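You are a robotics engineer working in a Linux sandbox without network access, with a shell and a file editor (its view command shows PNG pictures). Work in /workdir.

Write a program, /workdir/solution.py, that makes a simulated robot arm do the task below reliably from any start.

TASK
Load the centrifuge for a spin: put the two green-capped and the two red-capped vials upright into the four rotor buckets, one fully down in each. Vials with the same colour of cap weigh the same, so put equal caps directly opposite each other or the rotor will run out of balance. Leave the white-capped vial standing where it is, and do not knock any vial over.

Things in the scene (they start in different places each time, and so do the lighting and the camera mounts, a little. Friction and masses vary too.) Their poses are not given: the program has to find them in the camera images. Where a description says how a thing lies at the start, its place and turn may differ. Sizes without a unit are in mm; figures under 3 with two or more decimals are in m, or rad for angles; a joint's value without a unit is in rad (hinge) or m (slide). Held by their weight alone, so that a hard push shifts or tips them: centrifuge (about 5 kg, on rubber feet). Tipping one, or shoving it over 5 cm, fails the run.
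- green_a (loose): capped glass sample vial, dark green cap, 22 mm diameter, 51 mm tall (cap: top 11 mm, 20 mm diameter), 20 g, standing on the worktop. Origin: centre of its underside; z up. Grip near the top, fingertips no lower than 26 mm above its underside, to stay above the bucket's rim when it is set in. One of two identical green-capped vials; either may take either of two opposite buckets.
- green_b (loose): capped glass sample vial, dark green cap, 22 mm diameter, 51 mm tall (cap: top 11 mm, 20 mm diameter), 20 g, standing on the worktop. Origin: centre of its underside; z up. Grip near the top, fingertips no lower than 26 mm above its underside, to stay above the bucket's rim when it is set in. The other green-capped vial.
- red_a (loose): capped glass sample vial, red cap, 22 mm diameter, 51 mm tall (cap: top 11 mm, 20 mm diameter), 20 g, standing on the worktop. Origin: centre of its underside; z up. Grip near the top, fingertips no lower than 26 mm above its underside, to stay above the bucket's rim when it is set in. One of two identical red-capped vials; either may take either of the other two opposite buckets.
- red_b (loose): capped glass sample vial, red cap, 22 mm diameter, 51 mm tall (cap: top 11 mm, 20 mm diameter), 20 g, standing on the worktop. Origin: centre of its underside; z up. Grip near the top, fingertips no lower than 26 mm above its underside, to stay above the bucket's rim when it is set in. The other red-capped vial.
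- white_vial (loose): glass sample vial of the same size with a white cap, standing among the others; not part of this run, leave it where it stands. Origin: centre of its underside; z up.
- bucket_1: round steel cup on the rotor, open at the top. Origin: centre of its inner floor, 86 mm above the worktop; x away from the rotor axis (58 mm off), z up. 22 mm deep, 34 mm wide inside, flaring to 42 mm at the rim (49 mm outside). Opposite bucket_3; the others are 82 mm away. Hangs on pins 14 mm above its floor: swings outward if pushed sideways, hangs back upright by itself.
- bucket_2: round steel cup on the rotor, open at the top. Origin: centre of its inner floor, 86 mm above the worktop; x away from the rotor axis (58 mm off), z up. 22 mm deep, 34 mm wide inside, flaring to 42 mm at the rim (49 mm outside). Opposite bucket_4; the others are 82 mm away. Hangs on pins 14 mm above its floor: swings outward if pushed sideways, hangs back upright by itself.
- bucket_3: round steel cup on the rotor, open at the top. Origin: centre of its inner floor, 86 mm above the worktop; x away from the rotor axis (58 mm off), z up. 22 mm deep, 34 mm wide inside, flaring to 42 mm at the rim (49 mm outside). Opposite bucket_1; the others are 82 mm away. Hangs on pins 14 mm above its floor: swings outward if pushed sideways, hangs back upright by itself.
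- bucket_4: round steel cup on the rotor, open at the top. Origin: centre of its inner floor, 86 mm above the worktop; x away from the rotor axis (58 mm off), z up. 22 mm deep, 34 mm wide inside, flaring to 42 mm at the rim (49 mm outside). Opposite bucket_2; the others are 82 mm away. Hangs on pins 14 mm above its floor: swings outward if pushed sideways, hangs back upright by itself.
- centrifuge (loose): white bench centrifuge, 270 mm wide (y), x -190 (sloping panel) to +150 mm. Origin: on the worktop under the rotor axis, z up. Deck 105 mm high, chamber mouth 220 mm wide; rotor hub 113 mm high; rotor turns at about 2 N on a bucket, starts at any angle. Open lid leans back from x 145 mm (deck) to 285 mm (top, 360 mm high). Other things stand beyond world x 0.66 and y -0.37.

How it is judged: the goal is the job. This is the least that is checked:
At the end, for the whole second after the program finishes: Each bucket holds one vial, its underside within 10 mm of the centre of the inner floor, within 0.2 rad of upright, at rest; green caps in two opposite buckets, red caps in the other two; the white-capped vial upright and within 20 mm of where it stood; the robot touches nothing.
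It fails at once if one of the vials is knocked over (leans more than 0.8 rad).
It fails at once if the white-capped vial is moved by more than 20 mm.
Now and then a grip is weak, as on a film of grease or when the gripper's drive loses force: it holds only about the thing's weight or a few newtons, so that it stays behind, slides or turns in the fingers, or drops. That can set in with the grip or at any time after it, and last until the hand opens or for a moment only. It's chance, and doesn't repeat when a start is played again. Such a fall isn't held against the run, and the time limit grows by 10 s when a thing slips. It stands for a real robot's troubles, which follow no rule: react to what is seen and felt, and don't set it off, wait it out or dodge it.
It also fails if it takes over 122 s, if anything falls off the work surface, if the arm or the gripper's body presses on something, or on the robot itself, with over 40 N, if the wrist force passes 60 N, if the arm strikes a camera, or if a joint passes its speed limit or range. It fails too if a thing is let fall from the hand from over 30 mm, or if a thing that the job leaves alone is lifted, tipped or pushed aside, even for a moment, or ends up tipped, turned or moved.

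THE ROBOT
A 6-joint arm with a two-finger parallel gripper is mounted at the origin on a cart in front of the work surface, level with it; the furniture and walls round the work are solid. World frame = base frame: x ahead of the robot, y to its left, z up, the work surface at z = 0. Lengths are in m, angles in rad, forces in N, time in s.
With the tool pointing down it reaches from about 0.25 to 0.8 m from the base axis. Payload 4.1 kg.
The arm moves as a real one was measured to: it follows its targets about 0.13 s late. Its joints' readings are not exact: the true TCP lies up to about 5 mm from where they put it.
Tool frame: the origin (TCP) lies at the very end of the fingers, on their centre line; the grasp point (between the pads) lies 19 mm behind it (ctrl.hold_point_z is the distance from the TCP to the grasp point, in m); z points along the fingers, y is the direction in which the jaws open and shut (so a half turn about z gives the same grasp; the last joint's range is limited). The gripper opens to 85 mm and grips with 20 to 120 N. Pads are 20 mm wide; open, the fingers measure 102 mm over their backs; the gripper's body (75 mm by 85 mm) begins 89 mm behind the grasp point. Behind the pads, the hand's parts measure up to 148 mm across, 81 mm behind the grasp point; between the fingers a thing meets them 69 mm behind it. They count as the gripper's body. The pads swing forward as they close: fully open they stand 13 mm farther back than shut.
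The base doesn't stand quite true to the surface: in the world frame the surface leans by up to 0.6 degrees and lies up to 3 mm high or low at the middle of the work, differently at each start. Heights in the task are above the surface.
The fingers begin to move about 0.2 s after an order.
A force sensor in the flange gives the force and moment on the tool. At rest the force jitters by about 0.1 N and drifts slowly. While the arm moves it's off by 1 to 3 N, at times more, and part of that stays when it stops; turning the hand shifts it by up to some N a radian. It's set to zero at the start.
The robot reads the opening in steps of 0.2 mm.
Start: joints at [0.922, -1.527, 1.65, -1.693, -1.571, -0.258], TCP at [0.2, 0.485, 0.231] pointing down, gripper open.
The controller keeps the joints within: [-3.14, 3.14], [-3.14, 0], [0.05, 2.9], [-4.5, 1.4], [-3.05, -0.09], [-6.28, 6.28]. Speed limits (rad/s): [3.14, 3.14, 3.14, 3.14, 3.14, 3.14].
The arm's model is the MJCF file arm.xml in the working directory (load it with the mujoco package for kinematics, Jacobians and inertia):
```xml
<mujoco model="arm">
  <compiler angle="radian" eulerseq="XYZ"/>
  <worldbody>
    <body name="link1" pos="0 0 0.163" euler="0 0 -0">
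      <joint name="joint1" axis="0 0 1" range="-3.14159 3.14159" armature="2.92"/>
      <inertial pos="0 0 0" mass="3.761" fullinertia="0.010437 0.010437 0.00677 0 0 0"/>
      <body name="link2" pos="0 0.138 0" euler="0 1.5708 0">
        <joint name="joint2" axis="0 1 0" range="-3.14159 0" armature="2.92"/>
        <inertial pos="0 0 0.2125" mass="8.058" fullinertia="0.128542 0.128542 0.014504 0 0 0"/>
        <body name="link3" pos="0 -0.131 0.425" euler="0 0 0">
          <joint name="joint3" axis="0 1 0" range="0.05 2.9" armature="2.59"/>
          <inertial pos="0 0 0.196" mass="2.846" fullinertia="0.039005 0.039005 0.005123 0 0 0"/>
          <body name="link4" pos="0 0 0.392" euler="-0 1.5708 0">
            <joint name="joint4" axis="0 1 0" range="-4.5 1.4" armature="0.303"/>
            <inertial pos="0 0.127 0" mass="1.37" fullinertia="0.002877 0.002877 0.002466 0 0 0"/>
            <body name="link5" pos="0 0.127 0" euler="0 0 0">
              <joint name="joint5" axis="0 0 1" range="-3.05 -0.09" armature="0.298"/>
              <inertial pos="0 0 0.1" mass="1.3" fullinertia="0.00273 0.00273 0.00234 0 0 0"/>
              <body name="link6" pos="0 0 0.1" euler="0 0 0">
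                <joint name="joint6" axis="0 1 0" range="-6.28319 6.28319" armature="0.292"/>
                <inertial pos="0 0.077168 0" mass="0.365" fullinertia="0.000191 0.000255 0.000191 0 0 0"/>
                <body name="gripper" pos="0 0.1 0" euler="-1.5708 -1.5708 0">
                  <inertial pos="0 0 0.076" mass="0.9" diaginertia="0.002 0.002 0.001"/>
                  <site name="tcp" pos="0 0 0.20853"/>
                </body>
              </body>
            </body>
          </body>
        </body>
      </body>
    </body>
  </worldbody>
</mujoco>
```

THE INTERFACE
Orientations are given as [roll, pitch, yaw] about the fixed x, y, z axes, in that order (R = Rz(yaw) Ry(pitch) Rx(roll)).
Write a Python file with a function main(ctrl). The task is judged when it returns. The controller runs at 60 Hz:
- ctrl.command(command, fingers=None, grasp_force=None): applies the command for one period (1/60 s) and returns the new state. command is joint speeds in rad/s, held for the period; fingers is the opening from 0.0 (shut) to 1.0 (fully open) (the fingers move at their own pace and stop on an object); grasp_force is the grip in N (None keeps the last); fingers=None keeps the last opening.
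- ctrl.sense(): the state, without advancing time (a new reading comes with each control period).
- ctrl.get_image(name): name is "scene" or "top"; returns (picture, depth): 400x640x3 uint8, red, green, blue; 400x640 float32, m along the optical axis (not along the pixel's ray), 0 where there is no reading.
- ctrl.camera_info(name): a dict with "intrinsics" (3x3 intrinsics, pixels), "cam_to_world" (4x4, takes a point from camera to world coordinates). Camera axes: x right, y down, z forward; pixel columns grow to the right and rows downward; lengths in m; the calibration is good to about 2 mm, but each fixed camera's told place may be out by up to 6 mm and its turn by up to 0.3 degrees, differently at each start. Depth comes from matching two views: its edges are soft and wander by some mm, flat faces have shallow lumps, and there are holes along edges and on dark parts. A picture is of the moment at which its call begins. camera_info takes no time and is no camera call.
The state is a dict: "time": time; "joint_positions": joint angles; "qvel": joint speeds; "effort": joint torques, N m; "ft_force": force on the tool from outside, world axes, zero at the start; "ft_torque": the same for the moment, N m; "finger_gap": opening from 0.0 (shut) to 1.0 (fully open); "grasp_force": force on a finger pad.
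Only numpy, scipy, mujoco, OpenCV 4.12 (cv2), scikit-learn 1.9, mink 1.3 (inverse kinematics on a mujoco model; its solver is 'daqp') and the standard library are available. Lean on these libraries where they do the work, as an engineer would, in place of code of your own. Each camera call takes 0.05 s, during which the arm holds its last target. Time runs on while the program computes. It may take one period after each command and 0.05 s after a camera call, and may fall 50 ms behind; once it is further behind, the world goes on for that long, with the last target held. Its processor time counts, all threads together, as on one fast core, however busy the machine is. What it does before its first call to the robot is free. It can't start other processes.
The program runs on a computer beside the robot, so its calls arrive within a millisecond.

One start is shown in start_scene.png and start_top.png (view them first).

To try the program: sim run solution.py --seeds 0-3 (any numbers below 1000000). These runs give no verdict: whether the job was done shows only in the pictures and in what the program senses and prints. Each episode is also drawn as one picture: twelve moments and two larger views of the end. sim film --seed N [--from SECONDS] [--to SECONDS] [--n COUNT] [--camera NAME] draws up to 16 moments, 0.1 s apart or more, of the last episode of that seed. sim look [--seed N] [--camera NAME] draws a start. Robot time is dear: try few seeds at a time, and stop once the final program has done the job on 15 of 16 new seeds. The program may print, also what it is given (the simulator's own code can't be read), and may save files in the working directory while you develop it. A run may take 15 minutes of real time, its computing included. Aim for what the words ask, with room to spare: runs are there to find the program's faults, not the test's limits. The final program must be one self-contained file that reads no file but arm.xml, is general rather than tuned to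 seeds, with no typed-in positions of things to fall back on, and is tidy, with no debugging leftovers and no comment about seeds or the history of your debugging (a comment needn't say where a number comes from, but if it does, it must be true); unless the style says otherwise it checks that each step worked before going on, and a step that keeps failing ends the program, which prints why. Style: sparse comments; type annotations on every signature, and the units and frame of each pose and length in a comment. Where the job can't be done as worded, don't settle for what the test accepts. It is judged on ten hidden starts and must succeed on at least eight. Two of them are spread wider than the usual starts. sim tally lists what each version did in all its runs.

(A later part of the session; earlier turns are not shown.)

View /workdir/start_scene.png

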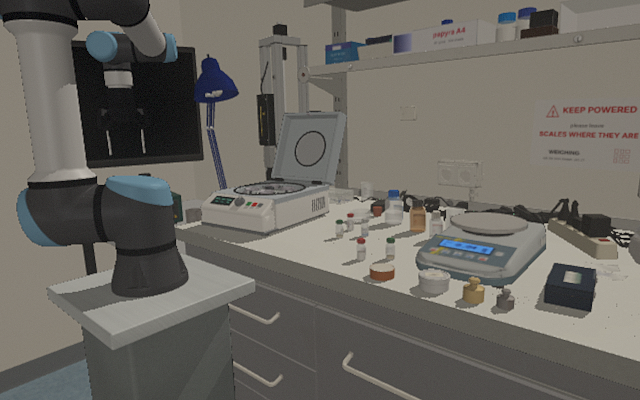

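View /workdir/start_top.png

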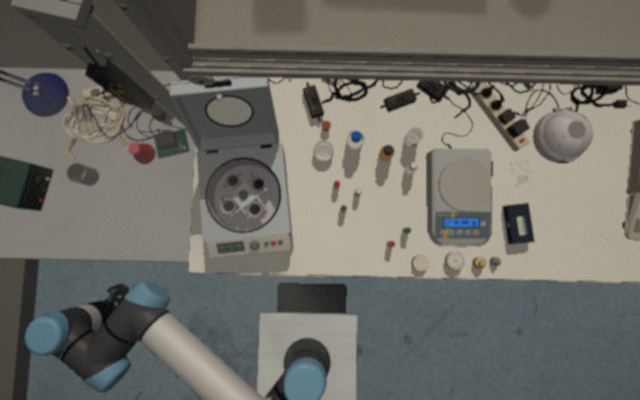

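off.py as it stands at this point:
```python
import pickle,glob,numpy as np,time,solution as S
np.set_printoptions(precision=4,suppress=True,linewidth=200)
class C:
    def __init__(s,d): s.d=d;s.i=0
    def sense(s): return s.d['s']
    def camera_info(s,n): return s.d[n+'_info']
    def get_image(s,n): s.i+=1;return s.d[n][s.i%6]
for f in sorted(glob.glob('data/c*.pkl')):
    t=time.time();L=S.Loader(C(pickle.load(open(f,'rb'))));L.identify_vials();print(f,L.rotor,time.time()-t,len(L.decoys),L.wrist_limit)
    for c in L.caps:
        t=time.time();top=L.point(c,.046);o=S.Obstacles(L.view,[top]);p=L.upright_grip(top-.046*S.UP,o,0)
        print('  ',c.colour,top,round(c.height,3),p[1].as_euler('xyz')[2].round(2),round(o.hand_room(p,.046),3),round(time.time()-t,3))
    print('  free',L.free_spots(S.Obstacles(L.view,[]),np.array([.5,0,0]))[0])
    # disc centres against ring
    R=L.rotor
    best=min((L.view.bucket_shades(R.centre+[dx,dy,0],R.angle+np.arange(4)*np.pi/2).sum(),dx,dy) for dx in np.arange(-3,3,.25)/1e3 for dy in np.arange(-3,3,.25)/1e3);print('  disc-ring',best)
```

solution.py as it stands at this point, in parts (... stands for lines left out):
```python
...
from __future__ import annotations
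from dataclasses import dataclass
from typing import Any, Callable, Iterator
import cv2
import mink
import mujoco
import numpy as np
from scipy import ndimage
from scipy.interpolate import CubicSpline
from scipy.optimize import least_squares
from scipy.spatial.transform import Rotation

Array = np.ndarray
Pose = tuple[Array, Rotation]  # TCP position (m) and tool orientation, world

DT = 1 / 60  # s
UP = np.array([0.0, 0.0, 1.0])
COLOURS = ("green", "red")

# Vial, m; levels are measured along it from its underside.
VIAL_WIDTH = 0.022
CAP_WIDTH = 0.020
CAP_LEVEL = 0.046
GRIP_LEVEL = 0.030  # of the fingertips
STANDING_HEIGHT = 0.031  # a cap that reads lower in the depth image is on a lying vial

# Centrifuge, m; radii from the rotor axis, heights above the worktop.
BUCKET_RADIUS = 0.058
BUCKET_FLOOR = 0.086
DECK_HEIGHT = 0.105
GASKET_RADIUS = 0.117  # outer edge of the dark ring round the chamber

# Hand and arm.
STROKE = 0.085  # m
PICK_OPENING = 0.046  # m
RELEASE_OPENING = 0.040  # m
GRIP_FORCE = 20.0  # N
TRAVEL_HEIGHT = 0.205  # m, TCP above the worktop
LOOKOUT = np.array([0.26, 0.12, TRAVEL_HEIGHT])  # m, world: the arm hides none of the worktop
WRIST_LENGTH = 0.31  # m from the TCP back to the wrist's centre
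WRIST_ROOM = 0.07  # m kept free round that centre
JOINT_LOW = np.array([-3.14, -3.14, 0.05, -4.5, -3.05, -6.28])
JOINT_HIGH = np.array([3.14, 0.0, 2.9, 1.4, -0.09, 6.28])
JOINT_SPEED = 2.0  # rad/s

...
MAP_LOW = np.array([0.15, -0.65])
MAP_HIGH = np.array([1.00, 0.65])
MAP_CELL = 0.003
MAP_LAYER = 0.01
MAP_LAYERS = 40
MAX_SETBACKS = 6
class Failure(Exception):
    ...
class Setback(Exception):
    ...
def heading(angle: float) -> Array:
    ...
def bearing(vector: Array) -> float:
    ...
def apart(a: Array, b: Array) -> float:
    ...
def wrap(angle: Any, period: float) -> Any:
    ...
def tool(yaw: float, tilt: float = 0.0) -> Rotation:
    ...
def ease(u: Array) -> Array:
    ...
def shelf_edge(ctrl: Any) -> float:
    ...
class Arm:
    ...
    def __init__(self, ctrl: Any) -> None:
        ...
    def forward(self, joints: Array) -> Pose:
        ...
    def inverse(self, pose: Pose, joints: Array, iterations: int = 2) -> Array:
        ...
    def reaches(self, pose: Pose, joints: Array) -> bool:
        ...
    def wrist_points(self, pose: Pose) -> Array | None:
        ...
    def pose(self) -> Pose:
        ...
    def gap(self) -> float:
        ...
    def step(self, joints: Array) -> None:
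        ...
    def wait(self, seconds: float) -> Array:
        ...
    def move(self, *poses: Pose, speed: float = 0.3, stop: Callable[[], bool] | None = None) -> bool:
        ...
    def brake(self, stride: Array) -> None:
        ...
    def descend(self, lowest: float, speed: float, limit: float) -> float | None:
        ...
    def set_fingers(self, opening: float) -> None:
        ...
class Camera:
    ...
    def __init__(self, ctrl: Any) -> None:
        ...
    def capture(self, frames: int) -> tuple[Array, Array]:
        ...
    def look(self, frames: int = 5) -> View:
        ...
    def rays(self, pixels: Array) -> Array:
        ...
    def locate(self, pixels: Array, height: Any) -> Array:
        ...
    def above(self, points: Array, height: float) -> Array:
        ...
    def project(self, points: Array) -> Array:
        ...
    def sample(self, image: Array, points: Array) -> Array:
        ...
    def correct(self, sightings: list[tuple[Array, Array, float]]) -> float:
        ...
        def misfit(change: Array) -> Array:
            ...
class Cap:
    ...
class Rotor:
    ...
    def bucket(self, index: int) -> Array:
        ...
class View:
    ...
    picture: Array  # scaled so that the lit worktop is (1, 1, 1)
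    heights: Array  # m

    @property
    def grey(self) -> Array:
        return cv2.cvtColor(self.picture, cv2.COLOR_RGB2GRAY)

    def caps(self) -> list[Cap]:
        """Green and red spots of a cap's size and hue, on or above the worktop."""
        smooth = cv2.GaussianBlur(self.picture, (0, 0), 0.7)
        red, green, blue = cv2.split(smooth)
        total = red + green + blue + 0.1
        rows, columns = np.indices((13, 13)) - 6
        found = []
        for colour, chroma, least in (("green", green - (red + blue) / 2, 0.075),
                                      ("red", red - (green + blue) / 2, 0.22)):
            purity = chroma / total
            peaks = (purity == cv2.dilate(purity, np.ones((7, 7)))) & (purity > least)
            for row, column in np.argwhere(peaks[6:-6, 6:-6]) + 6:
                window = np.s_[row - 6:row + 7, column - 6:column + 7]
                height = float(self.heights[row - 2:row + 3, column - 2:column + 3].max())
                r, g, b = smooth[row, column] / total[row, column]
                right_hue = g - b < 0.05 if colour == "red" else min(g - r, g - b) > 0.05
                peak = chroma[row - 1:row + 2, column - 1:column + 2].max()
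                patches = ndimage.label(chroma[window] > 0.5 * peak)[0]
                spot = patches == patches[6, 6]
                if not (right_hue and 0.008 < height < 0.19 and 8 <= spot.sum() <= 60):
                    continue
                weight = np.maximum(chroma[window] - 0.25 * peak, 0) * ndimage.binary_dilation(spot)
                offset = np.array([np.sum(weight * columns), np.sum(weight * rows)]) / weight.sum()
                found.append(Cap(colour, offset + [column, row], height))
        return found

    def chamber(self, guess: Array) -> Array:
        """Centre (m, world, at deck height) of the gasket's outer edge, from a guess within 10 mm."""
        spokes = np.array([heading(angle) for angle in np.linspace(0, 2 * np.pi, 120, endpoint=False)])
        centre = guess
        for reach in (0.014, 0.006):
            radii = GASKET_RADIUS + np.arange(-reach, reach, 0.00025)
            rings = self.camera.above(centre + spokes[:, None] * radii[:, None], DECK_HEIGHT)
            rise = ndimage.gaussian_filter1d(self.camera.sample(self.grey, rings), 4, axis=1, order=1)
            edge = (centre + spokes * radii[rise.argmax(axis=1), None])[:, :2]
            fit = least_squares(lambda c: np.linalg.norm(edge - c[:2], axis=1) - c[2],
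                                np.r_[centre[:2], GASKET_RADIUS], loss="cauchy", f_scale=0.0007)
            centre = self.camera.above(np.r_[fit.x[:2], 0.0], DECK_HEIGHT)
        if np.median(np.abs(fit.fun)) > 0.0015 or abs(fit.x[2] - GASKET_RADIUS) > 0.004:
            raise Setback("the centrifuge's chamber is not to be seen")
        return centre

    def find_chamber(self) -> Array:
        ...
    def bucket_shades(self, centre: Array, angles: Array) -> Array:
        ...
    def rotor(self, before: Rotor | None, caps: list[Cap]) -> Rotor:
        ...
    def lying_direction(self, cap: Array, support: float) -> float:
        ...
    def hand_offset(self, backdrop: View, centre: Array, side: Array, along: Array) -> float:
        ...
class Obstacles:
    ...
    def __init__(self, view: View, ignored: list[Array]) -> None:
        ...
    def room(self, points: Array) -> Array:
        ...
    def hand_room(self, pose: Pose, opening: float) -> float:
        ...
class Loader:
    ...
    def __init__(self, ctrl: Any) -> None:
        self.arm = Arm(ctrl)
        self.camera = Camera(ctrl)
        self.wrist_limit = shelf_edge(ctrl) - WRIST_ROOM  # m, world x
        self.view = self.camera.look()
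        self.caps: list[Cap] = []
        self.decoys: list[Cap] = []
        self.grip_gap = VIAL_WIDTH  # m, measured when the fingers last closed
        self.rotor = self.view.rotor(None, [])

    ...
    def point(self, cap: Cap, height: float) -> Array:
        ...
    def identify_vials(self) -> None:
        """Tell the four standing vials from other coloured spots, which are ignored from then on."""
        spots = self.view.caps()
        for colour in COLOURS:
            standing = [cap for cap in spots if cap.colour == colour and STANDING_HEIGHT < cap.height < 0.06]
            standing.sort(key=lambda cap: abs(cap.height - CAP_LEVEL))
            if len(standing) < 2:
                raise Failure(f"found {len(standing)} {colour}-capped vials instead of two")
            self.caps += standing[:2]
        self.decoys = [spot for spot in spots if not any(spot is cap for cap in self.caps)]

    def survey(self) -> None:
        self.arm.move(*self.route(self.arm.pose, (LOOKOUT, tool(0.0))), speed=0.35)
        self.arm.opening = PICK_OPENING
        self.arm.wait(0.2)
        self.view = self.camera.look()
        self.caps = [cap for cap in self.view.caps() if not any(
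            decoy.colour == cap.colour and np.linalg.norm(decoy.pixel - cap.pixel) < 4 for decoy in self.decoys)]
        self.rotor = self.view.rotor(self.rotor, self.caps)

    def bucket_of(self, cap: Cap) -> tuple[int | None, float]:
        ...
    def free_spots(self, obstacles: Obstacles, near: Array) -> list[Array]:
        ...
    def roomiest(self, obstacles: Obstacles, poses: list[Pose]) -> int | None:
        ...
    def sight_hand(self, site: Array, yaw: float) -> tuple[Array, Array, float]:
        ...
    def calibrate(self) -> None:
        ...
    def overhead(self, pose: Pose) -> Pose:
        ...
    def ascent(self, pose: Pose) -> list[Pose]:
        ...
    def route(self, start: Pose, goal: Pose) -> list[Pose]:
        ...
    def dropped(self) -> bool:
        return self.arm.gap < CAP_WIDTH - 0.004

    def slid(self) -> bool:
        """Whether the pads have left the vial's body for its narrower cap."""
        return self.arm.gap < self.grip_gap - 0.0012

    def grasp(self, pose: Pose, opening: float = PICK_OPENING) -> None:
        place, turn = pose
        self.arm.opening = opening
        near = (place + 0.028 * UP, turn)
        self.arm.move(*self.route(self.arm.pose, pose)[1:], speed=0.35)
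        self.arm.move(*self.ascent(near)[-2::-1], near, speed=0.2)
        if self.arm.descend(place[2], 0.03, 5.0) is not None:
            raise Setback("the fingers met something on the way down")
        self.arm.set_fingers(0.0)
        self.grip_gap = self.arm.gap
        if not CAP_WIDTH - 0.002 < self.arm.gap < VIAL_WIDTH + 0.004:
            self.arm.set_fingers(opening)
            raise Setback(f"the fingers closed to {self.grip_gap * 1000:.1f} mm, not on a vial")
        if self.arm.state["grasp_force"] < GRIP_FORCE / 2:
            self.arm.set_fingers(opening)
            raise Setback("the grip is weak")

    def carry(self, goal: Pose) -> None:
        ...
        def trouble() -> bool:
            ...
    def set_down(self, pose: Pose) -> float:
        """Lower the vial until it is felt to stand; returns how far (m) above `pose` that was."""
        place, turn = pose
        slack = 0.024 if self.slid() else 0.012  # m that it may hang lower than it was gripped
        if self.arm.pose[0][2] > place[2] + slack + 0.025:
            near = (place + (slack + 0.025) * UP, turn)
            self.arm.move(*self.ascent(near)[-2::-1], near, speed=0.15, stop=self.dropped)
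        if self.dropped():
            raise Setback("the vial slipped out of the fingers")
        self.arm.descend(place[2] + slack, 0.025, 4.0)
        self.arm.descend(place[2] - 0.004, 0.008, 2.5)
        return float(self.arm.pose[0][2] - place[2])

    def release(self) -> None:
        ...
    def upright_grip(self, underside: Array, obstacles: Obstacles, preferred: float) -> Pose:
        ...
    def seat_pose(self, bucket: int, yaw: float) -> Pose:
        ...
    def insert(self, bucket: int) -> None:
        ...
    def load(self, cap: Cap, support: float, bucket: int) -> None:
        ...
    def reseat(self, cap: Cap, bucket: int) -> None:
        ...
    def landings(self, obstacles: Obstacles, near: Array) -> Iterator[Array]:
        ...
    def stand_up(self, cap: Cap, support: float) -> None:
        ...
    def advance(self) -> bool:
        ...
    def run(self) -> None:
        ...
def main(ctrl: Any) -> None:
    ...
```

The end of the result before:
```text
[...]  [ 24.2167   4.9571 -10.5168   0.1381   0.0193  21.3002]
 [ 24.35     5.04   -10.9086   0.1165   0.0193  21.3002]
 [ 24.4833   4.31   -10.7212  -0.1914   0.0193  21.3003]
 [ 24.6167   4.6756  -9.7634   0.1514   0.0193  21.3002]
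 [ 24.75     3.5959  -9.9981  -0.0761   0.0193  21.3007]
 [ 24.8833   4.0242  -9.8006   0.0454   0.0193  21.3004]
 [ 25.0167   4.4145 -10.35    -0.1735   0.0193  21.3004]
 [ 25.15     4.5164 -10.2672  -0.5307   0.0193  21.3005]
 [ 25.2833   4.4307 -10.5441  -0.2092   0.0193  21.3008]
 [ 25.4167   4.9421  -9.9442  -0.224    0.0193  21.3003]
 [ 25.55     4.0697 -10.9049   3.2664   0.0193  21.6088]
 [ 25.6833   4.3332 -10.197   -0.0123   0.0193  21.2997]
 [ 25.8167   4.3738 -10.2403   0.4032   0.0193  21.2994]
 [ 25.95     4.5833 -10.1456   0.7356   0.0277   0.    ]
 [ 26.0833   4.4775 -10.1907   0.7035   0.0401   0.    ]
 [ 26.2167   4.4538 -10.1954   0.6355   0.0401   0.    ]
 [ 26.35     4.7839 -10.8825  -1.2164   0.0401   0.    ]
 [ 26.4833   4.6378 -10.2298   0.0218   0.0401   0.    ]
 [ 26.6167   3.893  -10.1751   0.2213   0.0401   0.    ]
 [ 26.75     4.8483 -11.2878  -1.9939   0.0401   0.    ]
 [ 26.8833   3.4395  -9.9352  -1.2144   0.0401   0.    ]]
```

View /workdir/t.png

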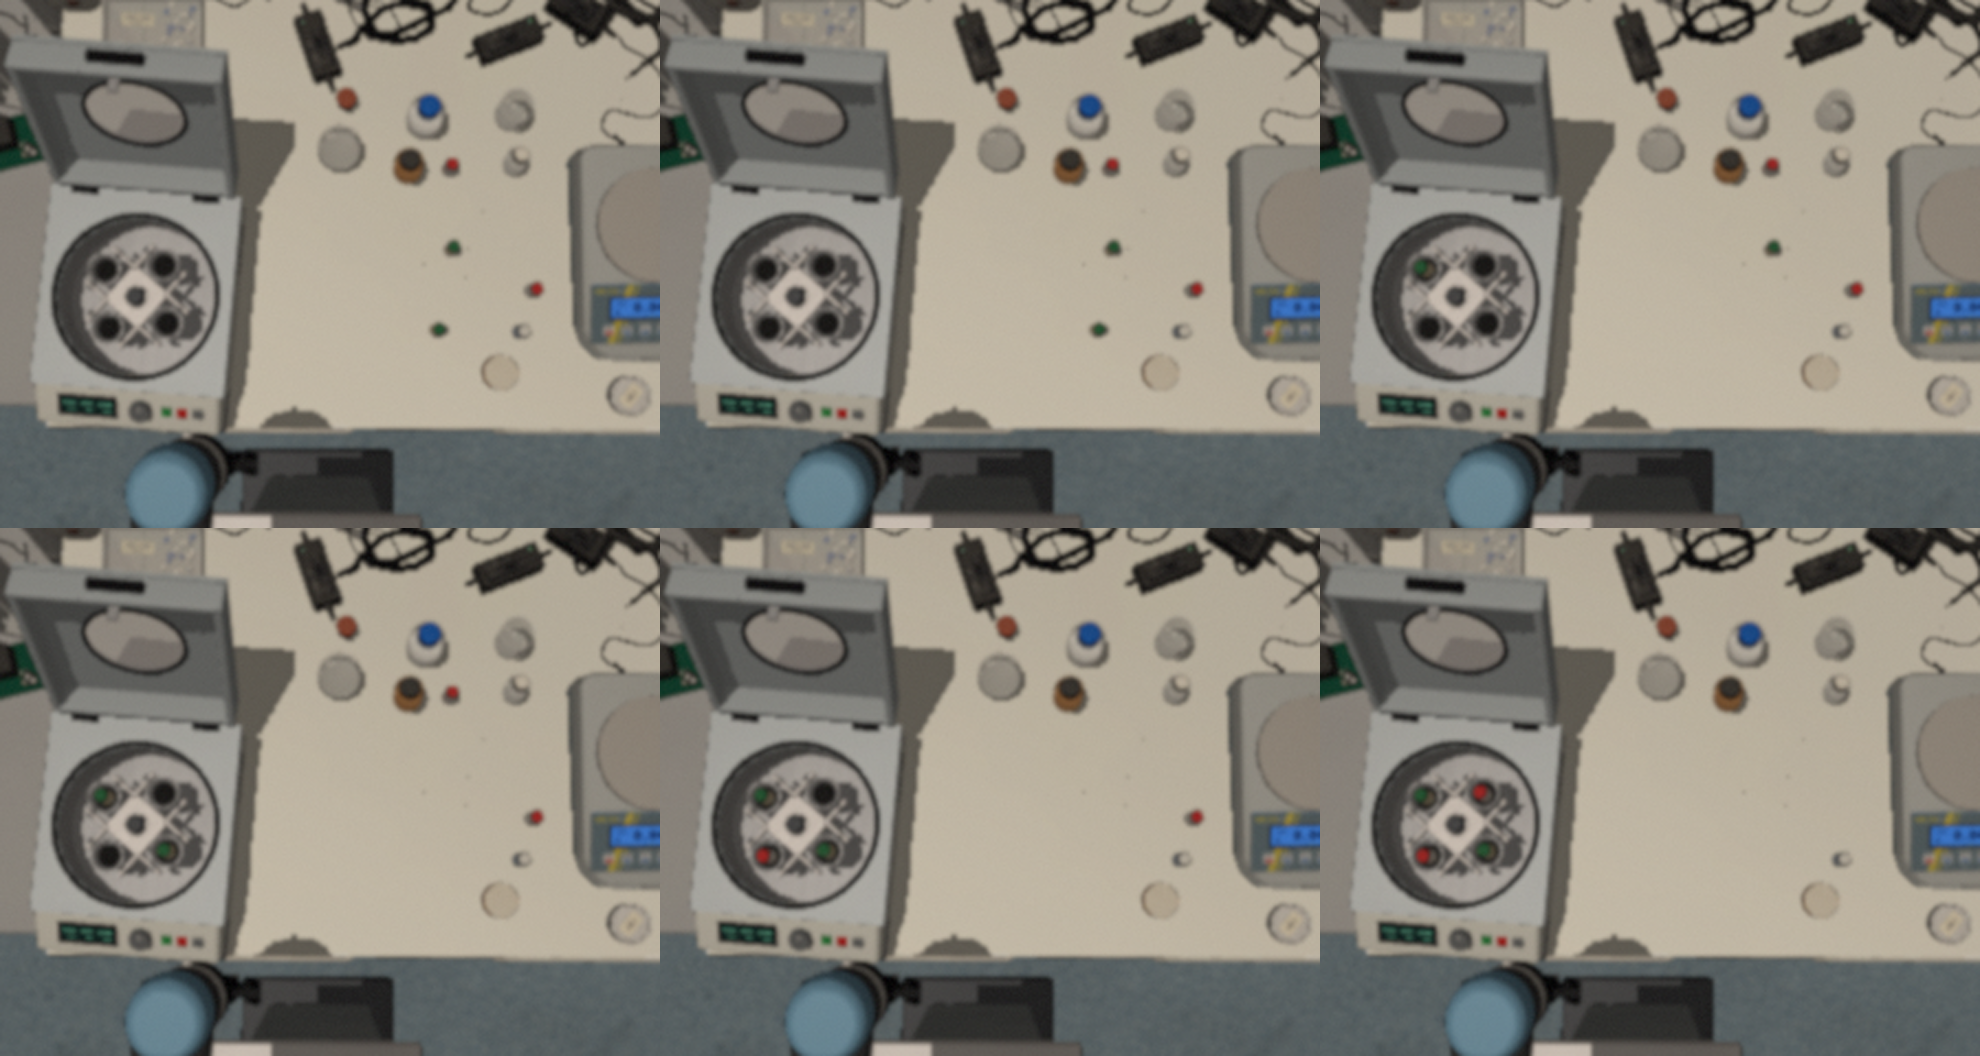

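```bash
cd /workdir; cat > exp2.py <<'E'
exec(open('dev.py').read())
def HOOK(S,ctrl):
    def adv(s):
        cap=min(s.caps,key=lambda c:c.pixel[0]);top=s.point(cap,.046)
        p=s.upright_grip(top-.046*S.UP,S.Obstacles(s.view,[top]),0.8)
        s.arm.move(s.overhead(p))
        for lv in(.046,.042,.038,.034,.030,.027,.022,.012):
            s.arm.move((p[0]+(lv-.03)*S.UP,p[1]),speed=.15);s.arm.wait(.3);s.arm.set_fingers(0)
            print(lv,s.arm.gap,s.arm.state['grasp_force']);s.arm.set_fingers(.04)
        return False
    S.Loader.advance=adv
E
sim run exp2.py --seeds 2
cat > off2.py <<'E'
import pickle,glob,numpy as np,cv2,sys,solution as S
np.set_printoptions(precision=3,suppress=True,linewidth=200)
def views(f):
    d=pickle.load(open(f,'rb'));c=S.Camera.__new__(S.Camera);c.intrinsics=np.array([[416.4986,0,318.6982],[0,416.4986,200.1244],[0,0,1]]);c.normal=np.array([0,0,1.]);c.pixels=np.moveaxis(np.indices((400,640))[::-1],0,-1)
    v0=d['views'][0];w=np.median(v0[1][170:260,300:420][abs(v0[2][170:260,300:420])<.006],0)
    for t,im,h,c.place,c.axes,c.level in d['views']: yield t,S.View(c,(im/w).astype('f4'),h.astype('f4'))
if __name__=='__main__':
  for f in glob.glob('data/r_*.pkl'):
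    for k,(t,v) in enumerate(views(f)):
        if k in(0,5,10):
            sm=cv2.GaussianBlur(v.picture,(0,0),.7)
            for c in v.caps():
                p=sm[round(c.pixel[1]),round(c.pixel[0])];ch=p[1]-(p[0]+p[2])/2 if c.colour=='green' else p[0]-(p[1]+p[2])/2
                print(f,k,c.colour,v.camera.locate(c.pixel,c.height),p,'chroma %.3f pur %.3f'%(ch,ch/(p.sum()+.1)))
E
python off2.py
```

```text
seed 2: ran (31.78 s, 0.22 s of it while the program computed)
  peaks (forces smoothed over 0.04 s; joint_speed as a share of its limit): {'wrist_N': 10.03, 'joint_speed': 0.62}
  printed:
    tag 704750
    calib [2.0, -4.5, -5.1, 1.6] misfit 0.1 [-5.0489 -1.8596 -1.1029]
    12.6 level 2.1
    14.6 survey ang 6.5 gh39 gh39 rh29 rh42 rh43
    14.4 s: there is no room for the fingers round a vial
    15.6 survey ang 6.5 gh39 gh42 rh40 rh42
    0.046 0.01706967213114754 21.852732682891656
    0.042 0.017592213114754097 21.4801324867949
    0.038 0.017766393442622954 21.249625011405442
    0.034 0.01828893442622951 20.972027388015704
    0.03 0.019334016393442625 21.386073844623752
    0.027 0.01968237704918033 22.0273967342564
    0.022 0.020030737704918034 21.83521708081571
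    0.012 0.02037909836065574 21.34231631818693
    Done: four vials seated, equal caps opposite each other.
seed 2 drawn, picture: /workdir/pics/film_13_2.png
1 run
data/r_414bac.pkl 0 green [ 0.55  -0.206  0.04 ] [0.22  0.439 0.302] chroma 0.178 pur 0.168
data/r_414bac.pkl 0 green [ 0.427 -0.182  0.041] [0.23  0.448 0.311] chroma 0.178 pur 0.163
data/r_414bac.pkl 0 green [0.308 0.208 0.092] [0.299 0.594 0.371] chroma 0.259 pur 0.190
data/r_414bac.pkl 0 red [ 0.674 -0.204  0.043] [0.757 0.236 0.241] chroma 0.519 pur 0.389
data/r_414bac.pkl 0 red [ 0.487 -0.327  0.039] [0.767 0.248 0.256] chroma 0.515 pur 0.376
data/r_414bac.pkl 0 red [0.307 0.185 0.093] [0.77  0.302 0.299] chroma 0.469 pur 0.319
data/r_414bac.pkl 5 green [0.651 0.386 0.155] [0.194 0.334 0.288] chroma 0.093 pur 0.102
data/r_414bac.pkl 5 green [ 0.545 -0.206  0.042] [0.22  0.437 0.303] chroma 0.176 pur 0.166
data/r_414bac.pkl 5 green [ 0.423 -0.183  0.046] [0.226 0.443 0.306] chroma 0.177 pur 0.165
data/r_414bac.pkl 5 green [0.304 0.205 0.097] [0.307 0.596 0.384] chroma 0.250 pur 0.180
data/r_414bac.pkl 5 red [ 0.669 -0.205  0.046] [0.75  0.234 0.237] chroma 0.514 pur 0.389
data/r_414bac.pkl 5 red [ 0.483 -0.327  0.045] [0.762 0.249 0.256] chroma 0.509 pur 0.372
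data/r_414bac.pkl 5 red [0.303 0.183 0.099] [0.768 0.302 0.298] chroma 0.468 pur 0.319
data/r_414bac.pkl 10 green [0.503 0.293 0.133] [0.2   0.442 0.297] chroma 0.194 pur 0.186
data/r_414bac.pkl 10 green [0.428 0.205 0.134] [0.207 0.445 0.302] chroma 0.191 pur 0.181
data/r_414bac.pkl 10 green [0.304 0.205 0.096] [0.306 0.593 0.379] chroma 0.250 pur 0.182
data/r_414bac.pkl 10 red [0.508 0.211 0.134] [0.759 0.212 0.218] chroma 0.544 pur 0.422
data/r_414bac.pkl 10 red [0.42  0.286 0.138] [0.759 0.213 0.218] chroma 0.544 pur 0.422
data/r_414bac.pkl 10 red [0.302 0.183 0.097] [0.769 0.303 0.298] chroma 0.468 pur 0.319
data/r_704750.pkl 0 green [ 0.631 -0.063  0.035] [0.23  0.423 0.295] chroma 0.161 pur 0.154
data/r_704750.pkl 0 green [ 0.492 -0.192  0.036] [0.236 0.431 0.294] chroma 0.166 pur 0.156
data/r_704750.pkl 0 green [0.355 0.175 0.09 ] [0.317 0.569 0.368] chroma 0.227 pur 0.168
data/r_704750.pkl 0 red [ 0.596 -0.238  0.037] [0.788 0.237 0.24 ] chroma 0.549 pur 0.402
data/r_704750.pkl 0 red [ 0.404 -0.229  0.039] [0.798 0.232 0.242] chroma 0.561 pur 0.409
data/r_704750.pkl 0 red [0.351 0.154 0.089] [0.75  0.307 0.308] chroma 0.443 pur 0.302
data/r_704750.pkl 5 green [ 0.625 -0.065  0.037] [0.226 0.422 0.293] chroma 0.163 pur 0.156
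data/r_704750.pkl 5 green [ 0.487 -0.194  0.037] [0.234 0.427 0.295] chroma 0.163 pur 0.154
data/r_704750.pkl 5 green [0.35  0.173 0.092] [0.319 0.568 0.367] chroma 0.225 pur 0.166
data/r_704750.pkl 5 red [ 0.737 -0.019  0.027] [0.356 0.177 0.143] chroma 0.195 pur 0.252
data/r_704750.pkl 5 red [ 0.59  -0.239  0.04 ] [0.786 0.24  0.245] chroma 0.544 pur 0.396
data/r_704750.pkl 5 red [ 0.399 -0.231  0.041] [0.792 0.225 0.233] chroma 0.563 pur 0.417
data/r_704750.pkl 5 red [0.346 0.152 0.09 ] [0.742 0.3   0.299] chroma 0.443 pur 0.307
data/r_64aa19.pkl 0 green [ 0.553 -0.162  0.044] [0.241 0.46  0.324] chroma 0.178 pur 0.158
data/r_64aa19.pkl 0 green [ 0.462 -0.251  0.043] [0.216 0.427 0.296] chroma 0.171 pur 0.165
data/r_64aa19.pkl 0 green [0.457 0.135 0.102] [0.318 0.607 0.391] chroma 0.252 pur 0.178
data/r_64aa19.pkl 0 red [ 0.675 -0.223  0.042] [0.768 0.239 0.248] chroma 0.525 pur 0.387
data/r_64aa19.pkl 0 red [0.459 0.113 0.103] [0.782 0.276 0.263] chroma 0.512 pur 0.360
data/r_64aa19.pkl 0 red [ 0.422 -0.056  0.046] [0.781 0.257 0.264] chroma 0.520 pur 0.371
data/r_64aa19.pkl 5 green [ 0.556 -0.17   0.046] [0.237 0.457 0.319] chroma 0.179 pur 0.161
data/r_64aa19.pkl 5 green [ 0.465 -0.259  0.047] [0.243 0.458 0.326] chroma 0.174 pur 0.154
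data/r_64aa19.pkl 5 green [0.461 0.128 0.103] [0.32  0.608 0.393] chroma 0.252 pur 0.177
data/r_64aa19.pkl 5 red [ 0.679 -0.231  0.045] [0.767 0.239 0.25 ] chroma 0.523 pur 0.385
data/r_64aa19.pkl 5 red [0.463 0.106 0.105] [0.779 0.27  0.262] chroma 0.513 pur 0.364
data/r_64aa19.pkl 5 red [ 0.426 -0.064  0.048] [0.781 0.257 0.262] chroma 0.521 pur 0.372
```

```bash
cd /workdir; python - <<'E'
s=open('solution.py').read()
def rep(a,b):
    global s
    assert s.count(a)==1,a
    s=s.replace(a,b)
a=s.index("    def caps(self)");b=s.index("    def chamber(")
s=s[:a]+'''    def tint(self, colour: str) -> tuple[Array, Array, Array]:
        """Per pixel: the colour's excess over the other two, that per brightness, and the hue's error."""
        red, green, blue = cv2.split(cv2.GaussianBlur(self.picture, (0, 0), 0.7))
        own, warm = (red, green) if colour == "red" else (green, red)
        chroma = own - (warm + blue) / 2
        return chroma, chroma / (red + green + blue + 0.1), (warm - blue) / np.maximum(chroma, 0.01)

    def caps(self) -> list[Cap]:
        """Green and red spots of a cap's size and hue above the worktop, the purest of each first."""
        rows, columns = np.indices((13, 13)) - 6
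        found = []
        for colour in COLOURS:
            chroma, purity, hue = self.tint(colour)
            peaks = (purity == cv2.dilate(purity, np.ones((7, 7)))) & (purity > LEAST_PURITY[colour])
            peaks &= (hue > HUE_RANGE[colour][0]) & (hue < HUE_RANGE[colour][1])
            for row, column in sorted(np.argwhere(peaks[6:-6, 6:-6]) + 6, key=lambda at: -purity[tuple(at)]):
                window = np.s_[row - 6:row + 7, column - 6:column + 7]
                height = float(self.heights[row - 2:row + 3, column - 2:column + 3].max())
                peak = chroma[row - 1:row + 2, column - 1:column + 2].max()
                patches = ndimage.label(chroma[window] > 0.5 * peak)[0]
                spot = patches == patches[6, 6]
                if not (0.005 < height < 0.19 and 8 <= spot.sum() <= 60):
                    continue
                weight = np.maximum(chroma[window] - 0.25 * peak, 0) * ndimage.binary_dilation(spot)
                offset = np.array([np.sum(weight * columns), np.sum(weight * rows)]) / weight.sum()
                found.append(Cap(colour, offset + [column, row], height))
        return found

'''+s[b:]
rep('COLOURS = ("green", "red")\n','''COLOURS = ("green", "red")
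LEAST_PURITY = {"green": 0.06, "red": 0.14}
HUE_RANGE = {"green": (-1.0, 0.3), "red": (-0.25, 0.13)}
''')
a=s.index("        spots = self.view.caps()");b=s.index("    def survey(")
s=s[:a]+'''        spots = self.view.caps()
        for colour in COLOURS:
            vials = [cap for cap in spots if cap.colour == colour and 0.025 < cap.height < 0.06][:2]
            if len(vials) < 2:
                raise Failure(f"found {len(vials)} {colour}-capped vials instead of two")
            self.caps += vials
            tinted = ndimage.binary_dilation(self.view.tint(colour)[1] > 0.7 * LEAST_PURITY[colour])
            for cap in vials:
                tinted &= np.linalg.norm(self.camera.pixels - cap.pixel, axis=-1) > 7
            self.decoys[colour] = tinted

'''+s[b:]
rep("""        self.caps = [cap for cap in self.view.caps() if not any(
            decoy.colour == cap.colour and np.linalg.norm(decoy.pixel - cap.pixel) < 4 for decoy in self.decoys)]
""","""        self.caps = [cap for cap in self.view.caps()
                     if not self.decoys[cap.colour][round(cap.pixel[1]), round(cap.pixel[0])]]
""")
rep("self.decoys: list[Cap] = []","self.decoys: dict[str, Array] = {}  # pixels that have a cap's colour without being one")
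rep("CAP_WIDTH = 0.020\n","")
rep("GRIP_LEVEL = 0.030","GRIP_LEVEL = 0.029")
rep("GRIP_FORCE = 20.0  # N\n","GRIP_FORCE = 20.0  # N\nGRIP_GAPS = (0.015, 0.026)  # m, as read with a vial held: the pads give by up to 3 mm\n")
rep("self.arm.gap < CAP_WIDTH - 0.004","self.arm.gap < GRIP_GAPS[0]")
rep("if not CAP_WIDTH - 0.002 < self.arm.gap < VIAL_WIDTH + 0.004","if not GRIP_GAPS[0] < self.grip_gap < GRIP_GAPS[1]")
rep('''"""Whether the pads have left the vial's body for its narrower cap."""''','''"""Whether the vial has slid down; the gap narrows as the pads near and reach its cap."""''')
rep("self.grip_gap - 0.0012","self.grip_gap - 0.0009")
rep("slack = 0.024 if self.slid() else 0.012","slack = 0.024 if self.slid() else 0.009")
open('solution.py','w').write(s)
E
python off2.py | grep -v " 0 " | cut -c1-70 | wc -l;  python off.py | grep -c -E "green|red"; sim run dev.py --seeds 2-7
```

```text
30
24
seed 2: ran (67.25 s, 0.42 s of it while the program computed)
  peaks (forces smoothed over 0.04 s; joint_speed as a share of its limit): {'wrist_N': 10.02, 'joint_speed': 0.62}
  printed:
    tag 704750
    calib [2.0, -4.6, -5.1, 1.5] misfit 0.1 [-4.9883 -1.9856 -1.2673]
    12.7 level 2.1
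    14.7 survey ang 6.5 gh40 gh41 rh42 rh42
    18.7 grasp [ 0.6233 -0.0651  0.0316] gap 19.3 F 21.9 | 24.4 down 1.3 gap 19.3
    27.1 survey ang 6.5 g1:1.5 gh40 rh43 rh39
    31.1 grasp [ 0.4864 -0.1928  0.0294] gap 19.5 F 22.2 | 36.6 down 0.8 gap 19.5
    39.3 survey ang 6.5 g1:1.5 g3:1.9 rh44 rh41
    43.7 grasp [ 0.5892 -0.2381  0.0299] gap 19.5 F 22.3 | 49.7 down 0.7 gap 19.5
    52.8 survey ang 5.2 g3:2.6 g1:1.2 r0:1.6 rh42
    56.7 grasp [ 0.3989 -0.2304  0.0284] gap 19.5 F 22.2 | 62.6 down 0.6 gap 19.5
    65.9 survey ang 6.5 g3:1.9 g1:1.5 r0:0.6 r2:1.6
    Done: four vials seated, equal caps opposite each other.
seed 3: ran (65.87 s, 0.4 s of it while the program computed)
  peaks (forces smoothed over 0.04 s; joint_speed as a share of its limit): {'wrist_N': 7.2, 'joint_speed': 0.62}
  printed:
    tag 7f045b
    calib [2.1, 3.5, 1.1, 3.0] misfit 0.3 [-0.724   3.5893  2.2435]
    13.1 level 0.2
    15.2 survey ang 18.2 gh42 gh41 rh42 rh41
    19.1 grasp [ 0.5122 -0.0909  0.0296] gap 19.3 F 21.6 | 24.3 down 4.2 gap 19.3
    27.1 survey ang 18.2 gh41 gh42 r1:1.5 rh43
    31.0 grasp [ 0.4251 -0.073   0.0288] gap 19.3 F 21.8 | 36.1 down 5.2 gap 19.3
    39.2 survey ang 18.2 g0:0.4 gh40 r1:1.4 rh42
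    43.3 grasp [ 0.5965 -0.2125  0.0305] gap 19.3 F 21.9 | 49.0 down 3.0 gap 19.3
    52.0 survey ang 17.5 g2:1.1 g0:0.9 r1:1.1 rh42
    56.1 grasp [ 0.4733 -0.286   0.0298] gap 19.3 F 21.5 | 61.7 down 4.6 gap 19.3
    64.5 survey ang 18.5 g2:1.0 g0:0.4 r3:1.0 r1:1.6
    Done: four vials seated, equal caps opposite each other.
seed 4: ran (64.73 s, 0.42 s of it while the program computed)
  peaks (forces smoothed over 0.04 s; joint_speed as a share of its limit): {'wrist_N': 10.29, 'joint_speed': 0.62}
  printed:
    tag 6283a9
    calib [-3.6, 1.1, 1.2, -5.3] misfit 0.4 [ 4.0897 -2.7365  4.4351]
    12.1 level 4.5
    14.1 survey ang 8.2 gh41 gh37 rh43 rh40
    18.0 grasp [ 0.608  -0.0517  0.0326] gap 19.7 F 22.0 | 23.6 down 1.0 gap 19.7
    26.4 survey ang 8.0 gh42 gh38 r1:1.3 rh44
    30.3 grasp [ 0.4725 -0.0683  0.0338] gap 19.3 F 22.0 | 35.6 down 2.6 gap 19.3
    38.8 survey ang 8.2 g0:1.5 gh41 r1:1.5 rh43
    42.8 grasp [ 0.4692 -0.1312  0.0339] gap 19.5 F 22.2 | 48.3 down 1.6 gap 19.5
    51.5 survey ang 7.8 g2:1.9 g0:1.1 r1:1.1 rh43
    55.3 grasp [ 0.3864 -0.1288  0.0347] gap 19.3 F 22.0 | 60.7 down 2.7 gap 19.3
    63.4 survey ang 8.5 g0:1.7 g2:1.2 r1:1.8 r3:0.7
    Done: four vials seated, equal caps opposite each other.
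seed 5: ran (74.52 s, 0.48 s of it while the program computed)
  peaks (forces smoothed over 0.04 s; joint_speed as a share of its limit): {'wrist_N': 7.51, 'joint_speed': 0.62}
  printed:
    tag 14dd72
    calib [1.1, -0.8, -0.9, -2.1] misfit 0.4 [-0.6551 -1.6     4.8674]
    13.0 level 1.7
    15.0 survey ang 14.3 gh43 gh39 rh42 rh45
    18.9 grasp [ 0.5451 -0.0969  0.03  ] gap 19.5 F 22.2 | 24.6 down 2.1 gap 19.5
    27.3 survey ang 13.8 gh43 gh39 r1:0.5 rh46
    31.3 grasp [ 0.4504 -0.2159  0.0292] gap 19.3 F 21.8 | 31.8 s: the vial slipped in the fingers
    33.9 survey ang 13.8 gh39 gh42 r1:0.5 rh44
    37.9 grasp [ 0.4514 -0.2157  0.0292] gap 19.3 F 21.9 | 43.8 down 2.6 gap 19.3
    47.0 survey ang 14.0 g0:2.4 gh39 r1:0.4 rh48
    51.1 grasp [ 0.5497 -0.2174  0.0292] gap 19.5 F 22.2 | 57.2 down 1.4 gap 19.5
    60.5 survey ang 13.3 g0:2.1 g2:2.5 r1:0.9 rh46
    64.6 grasp [ 0.4913 -0.2844  0.0287] gap 19.3 F 21.8 | 70.6 down 1.8 gap 19.3
    73.2 survey ang 14.0 g0:2.4 g2:2.1 r1:0.4 r3:1.4
    Done: four vials seated, equal caps opposite each other.
seed 6: ran (3.89 s, 0.07 s of it while the program computed)
  peaks (forces smoothed over 0.04 s; joint_speed as a share of its limit): {'wrist_N': 1.79, 'joint_speed': 0.56}
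  printed:
    tag 2eb24b
    Stopped: the hand is not to be seen
seed 7: ran (69.55 s, 0.5 s of it while the program computed)
  peaks (forces smoothed over 0.04 s; joint_speed as a share of its limit): {'wrist_N': 8.56, 'joint_speed': 0.62}
  printed:
    tag cbc79a
    calib [0.2, -0.6, -2.6, 0.1] misfit 0.2 [-1.7078 -0.7363  1.9912]
    13.2 level 4.0
    15.3 survey ang -34.0 gh39 gh40 rh40 rh38
    19.4 grasp [ 0.4904 -0.1878  0.0316] gap 19.3 F 21.9 | 25.4 down 2.3 gap 19.3
    28.2 survey ang -34.2 gh40 gh40 r1:0.8 rh39
    32.5 grasp [ 0.6161 -0.2538  0.0325] gap 19.3 F 22.0 | 38.4 down 1.8 gap 19.3
    41.1 survey ang -34.0 gh41 gh42 r1:0.6 r3:0.3
    45.4 grasp [ 0.4581 -0.2682  0.0306] gap 19.3 F 21.9 | 51.7 down 2.0 gap 19.3
    54.4 survey ang -34.5 g2:2.9 gh40 r1:1.0 r3:0.6
    59.2 grasp [ 0.3142 -0.3183  0.0287] gap 19.5 F 22.2 | 65.4 down 4.2 gap 18.8
    68.2 survey ang -34.0 g0:2.7 g2:2.5 r1:0.6 r3:0.3
    Done: four vials seated, equal caps opposite each other.
seed 2 drawn, picture: /workdir/pics/film_19_2.png
seed 3 drawn, picture: /workdir/pics/film_19_3.png
seed 4 drawn, picture: /workdir/pics/film_19_4.png
seed 5 drawn, picture: /workdir/pics/film_19_5.png
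seed 6 drawn, picture: /workdir/pics/film_19_6.png
seed 7 drawn, picture: /workdir/pics/film_19_7.png
6 run
```

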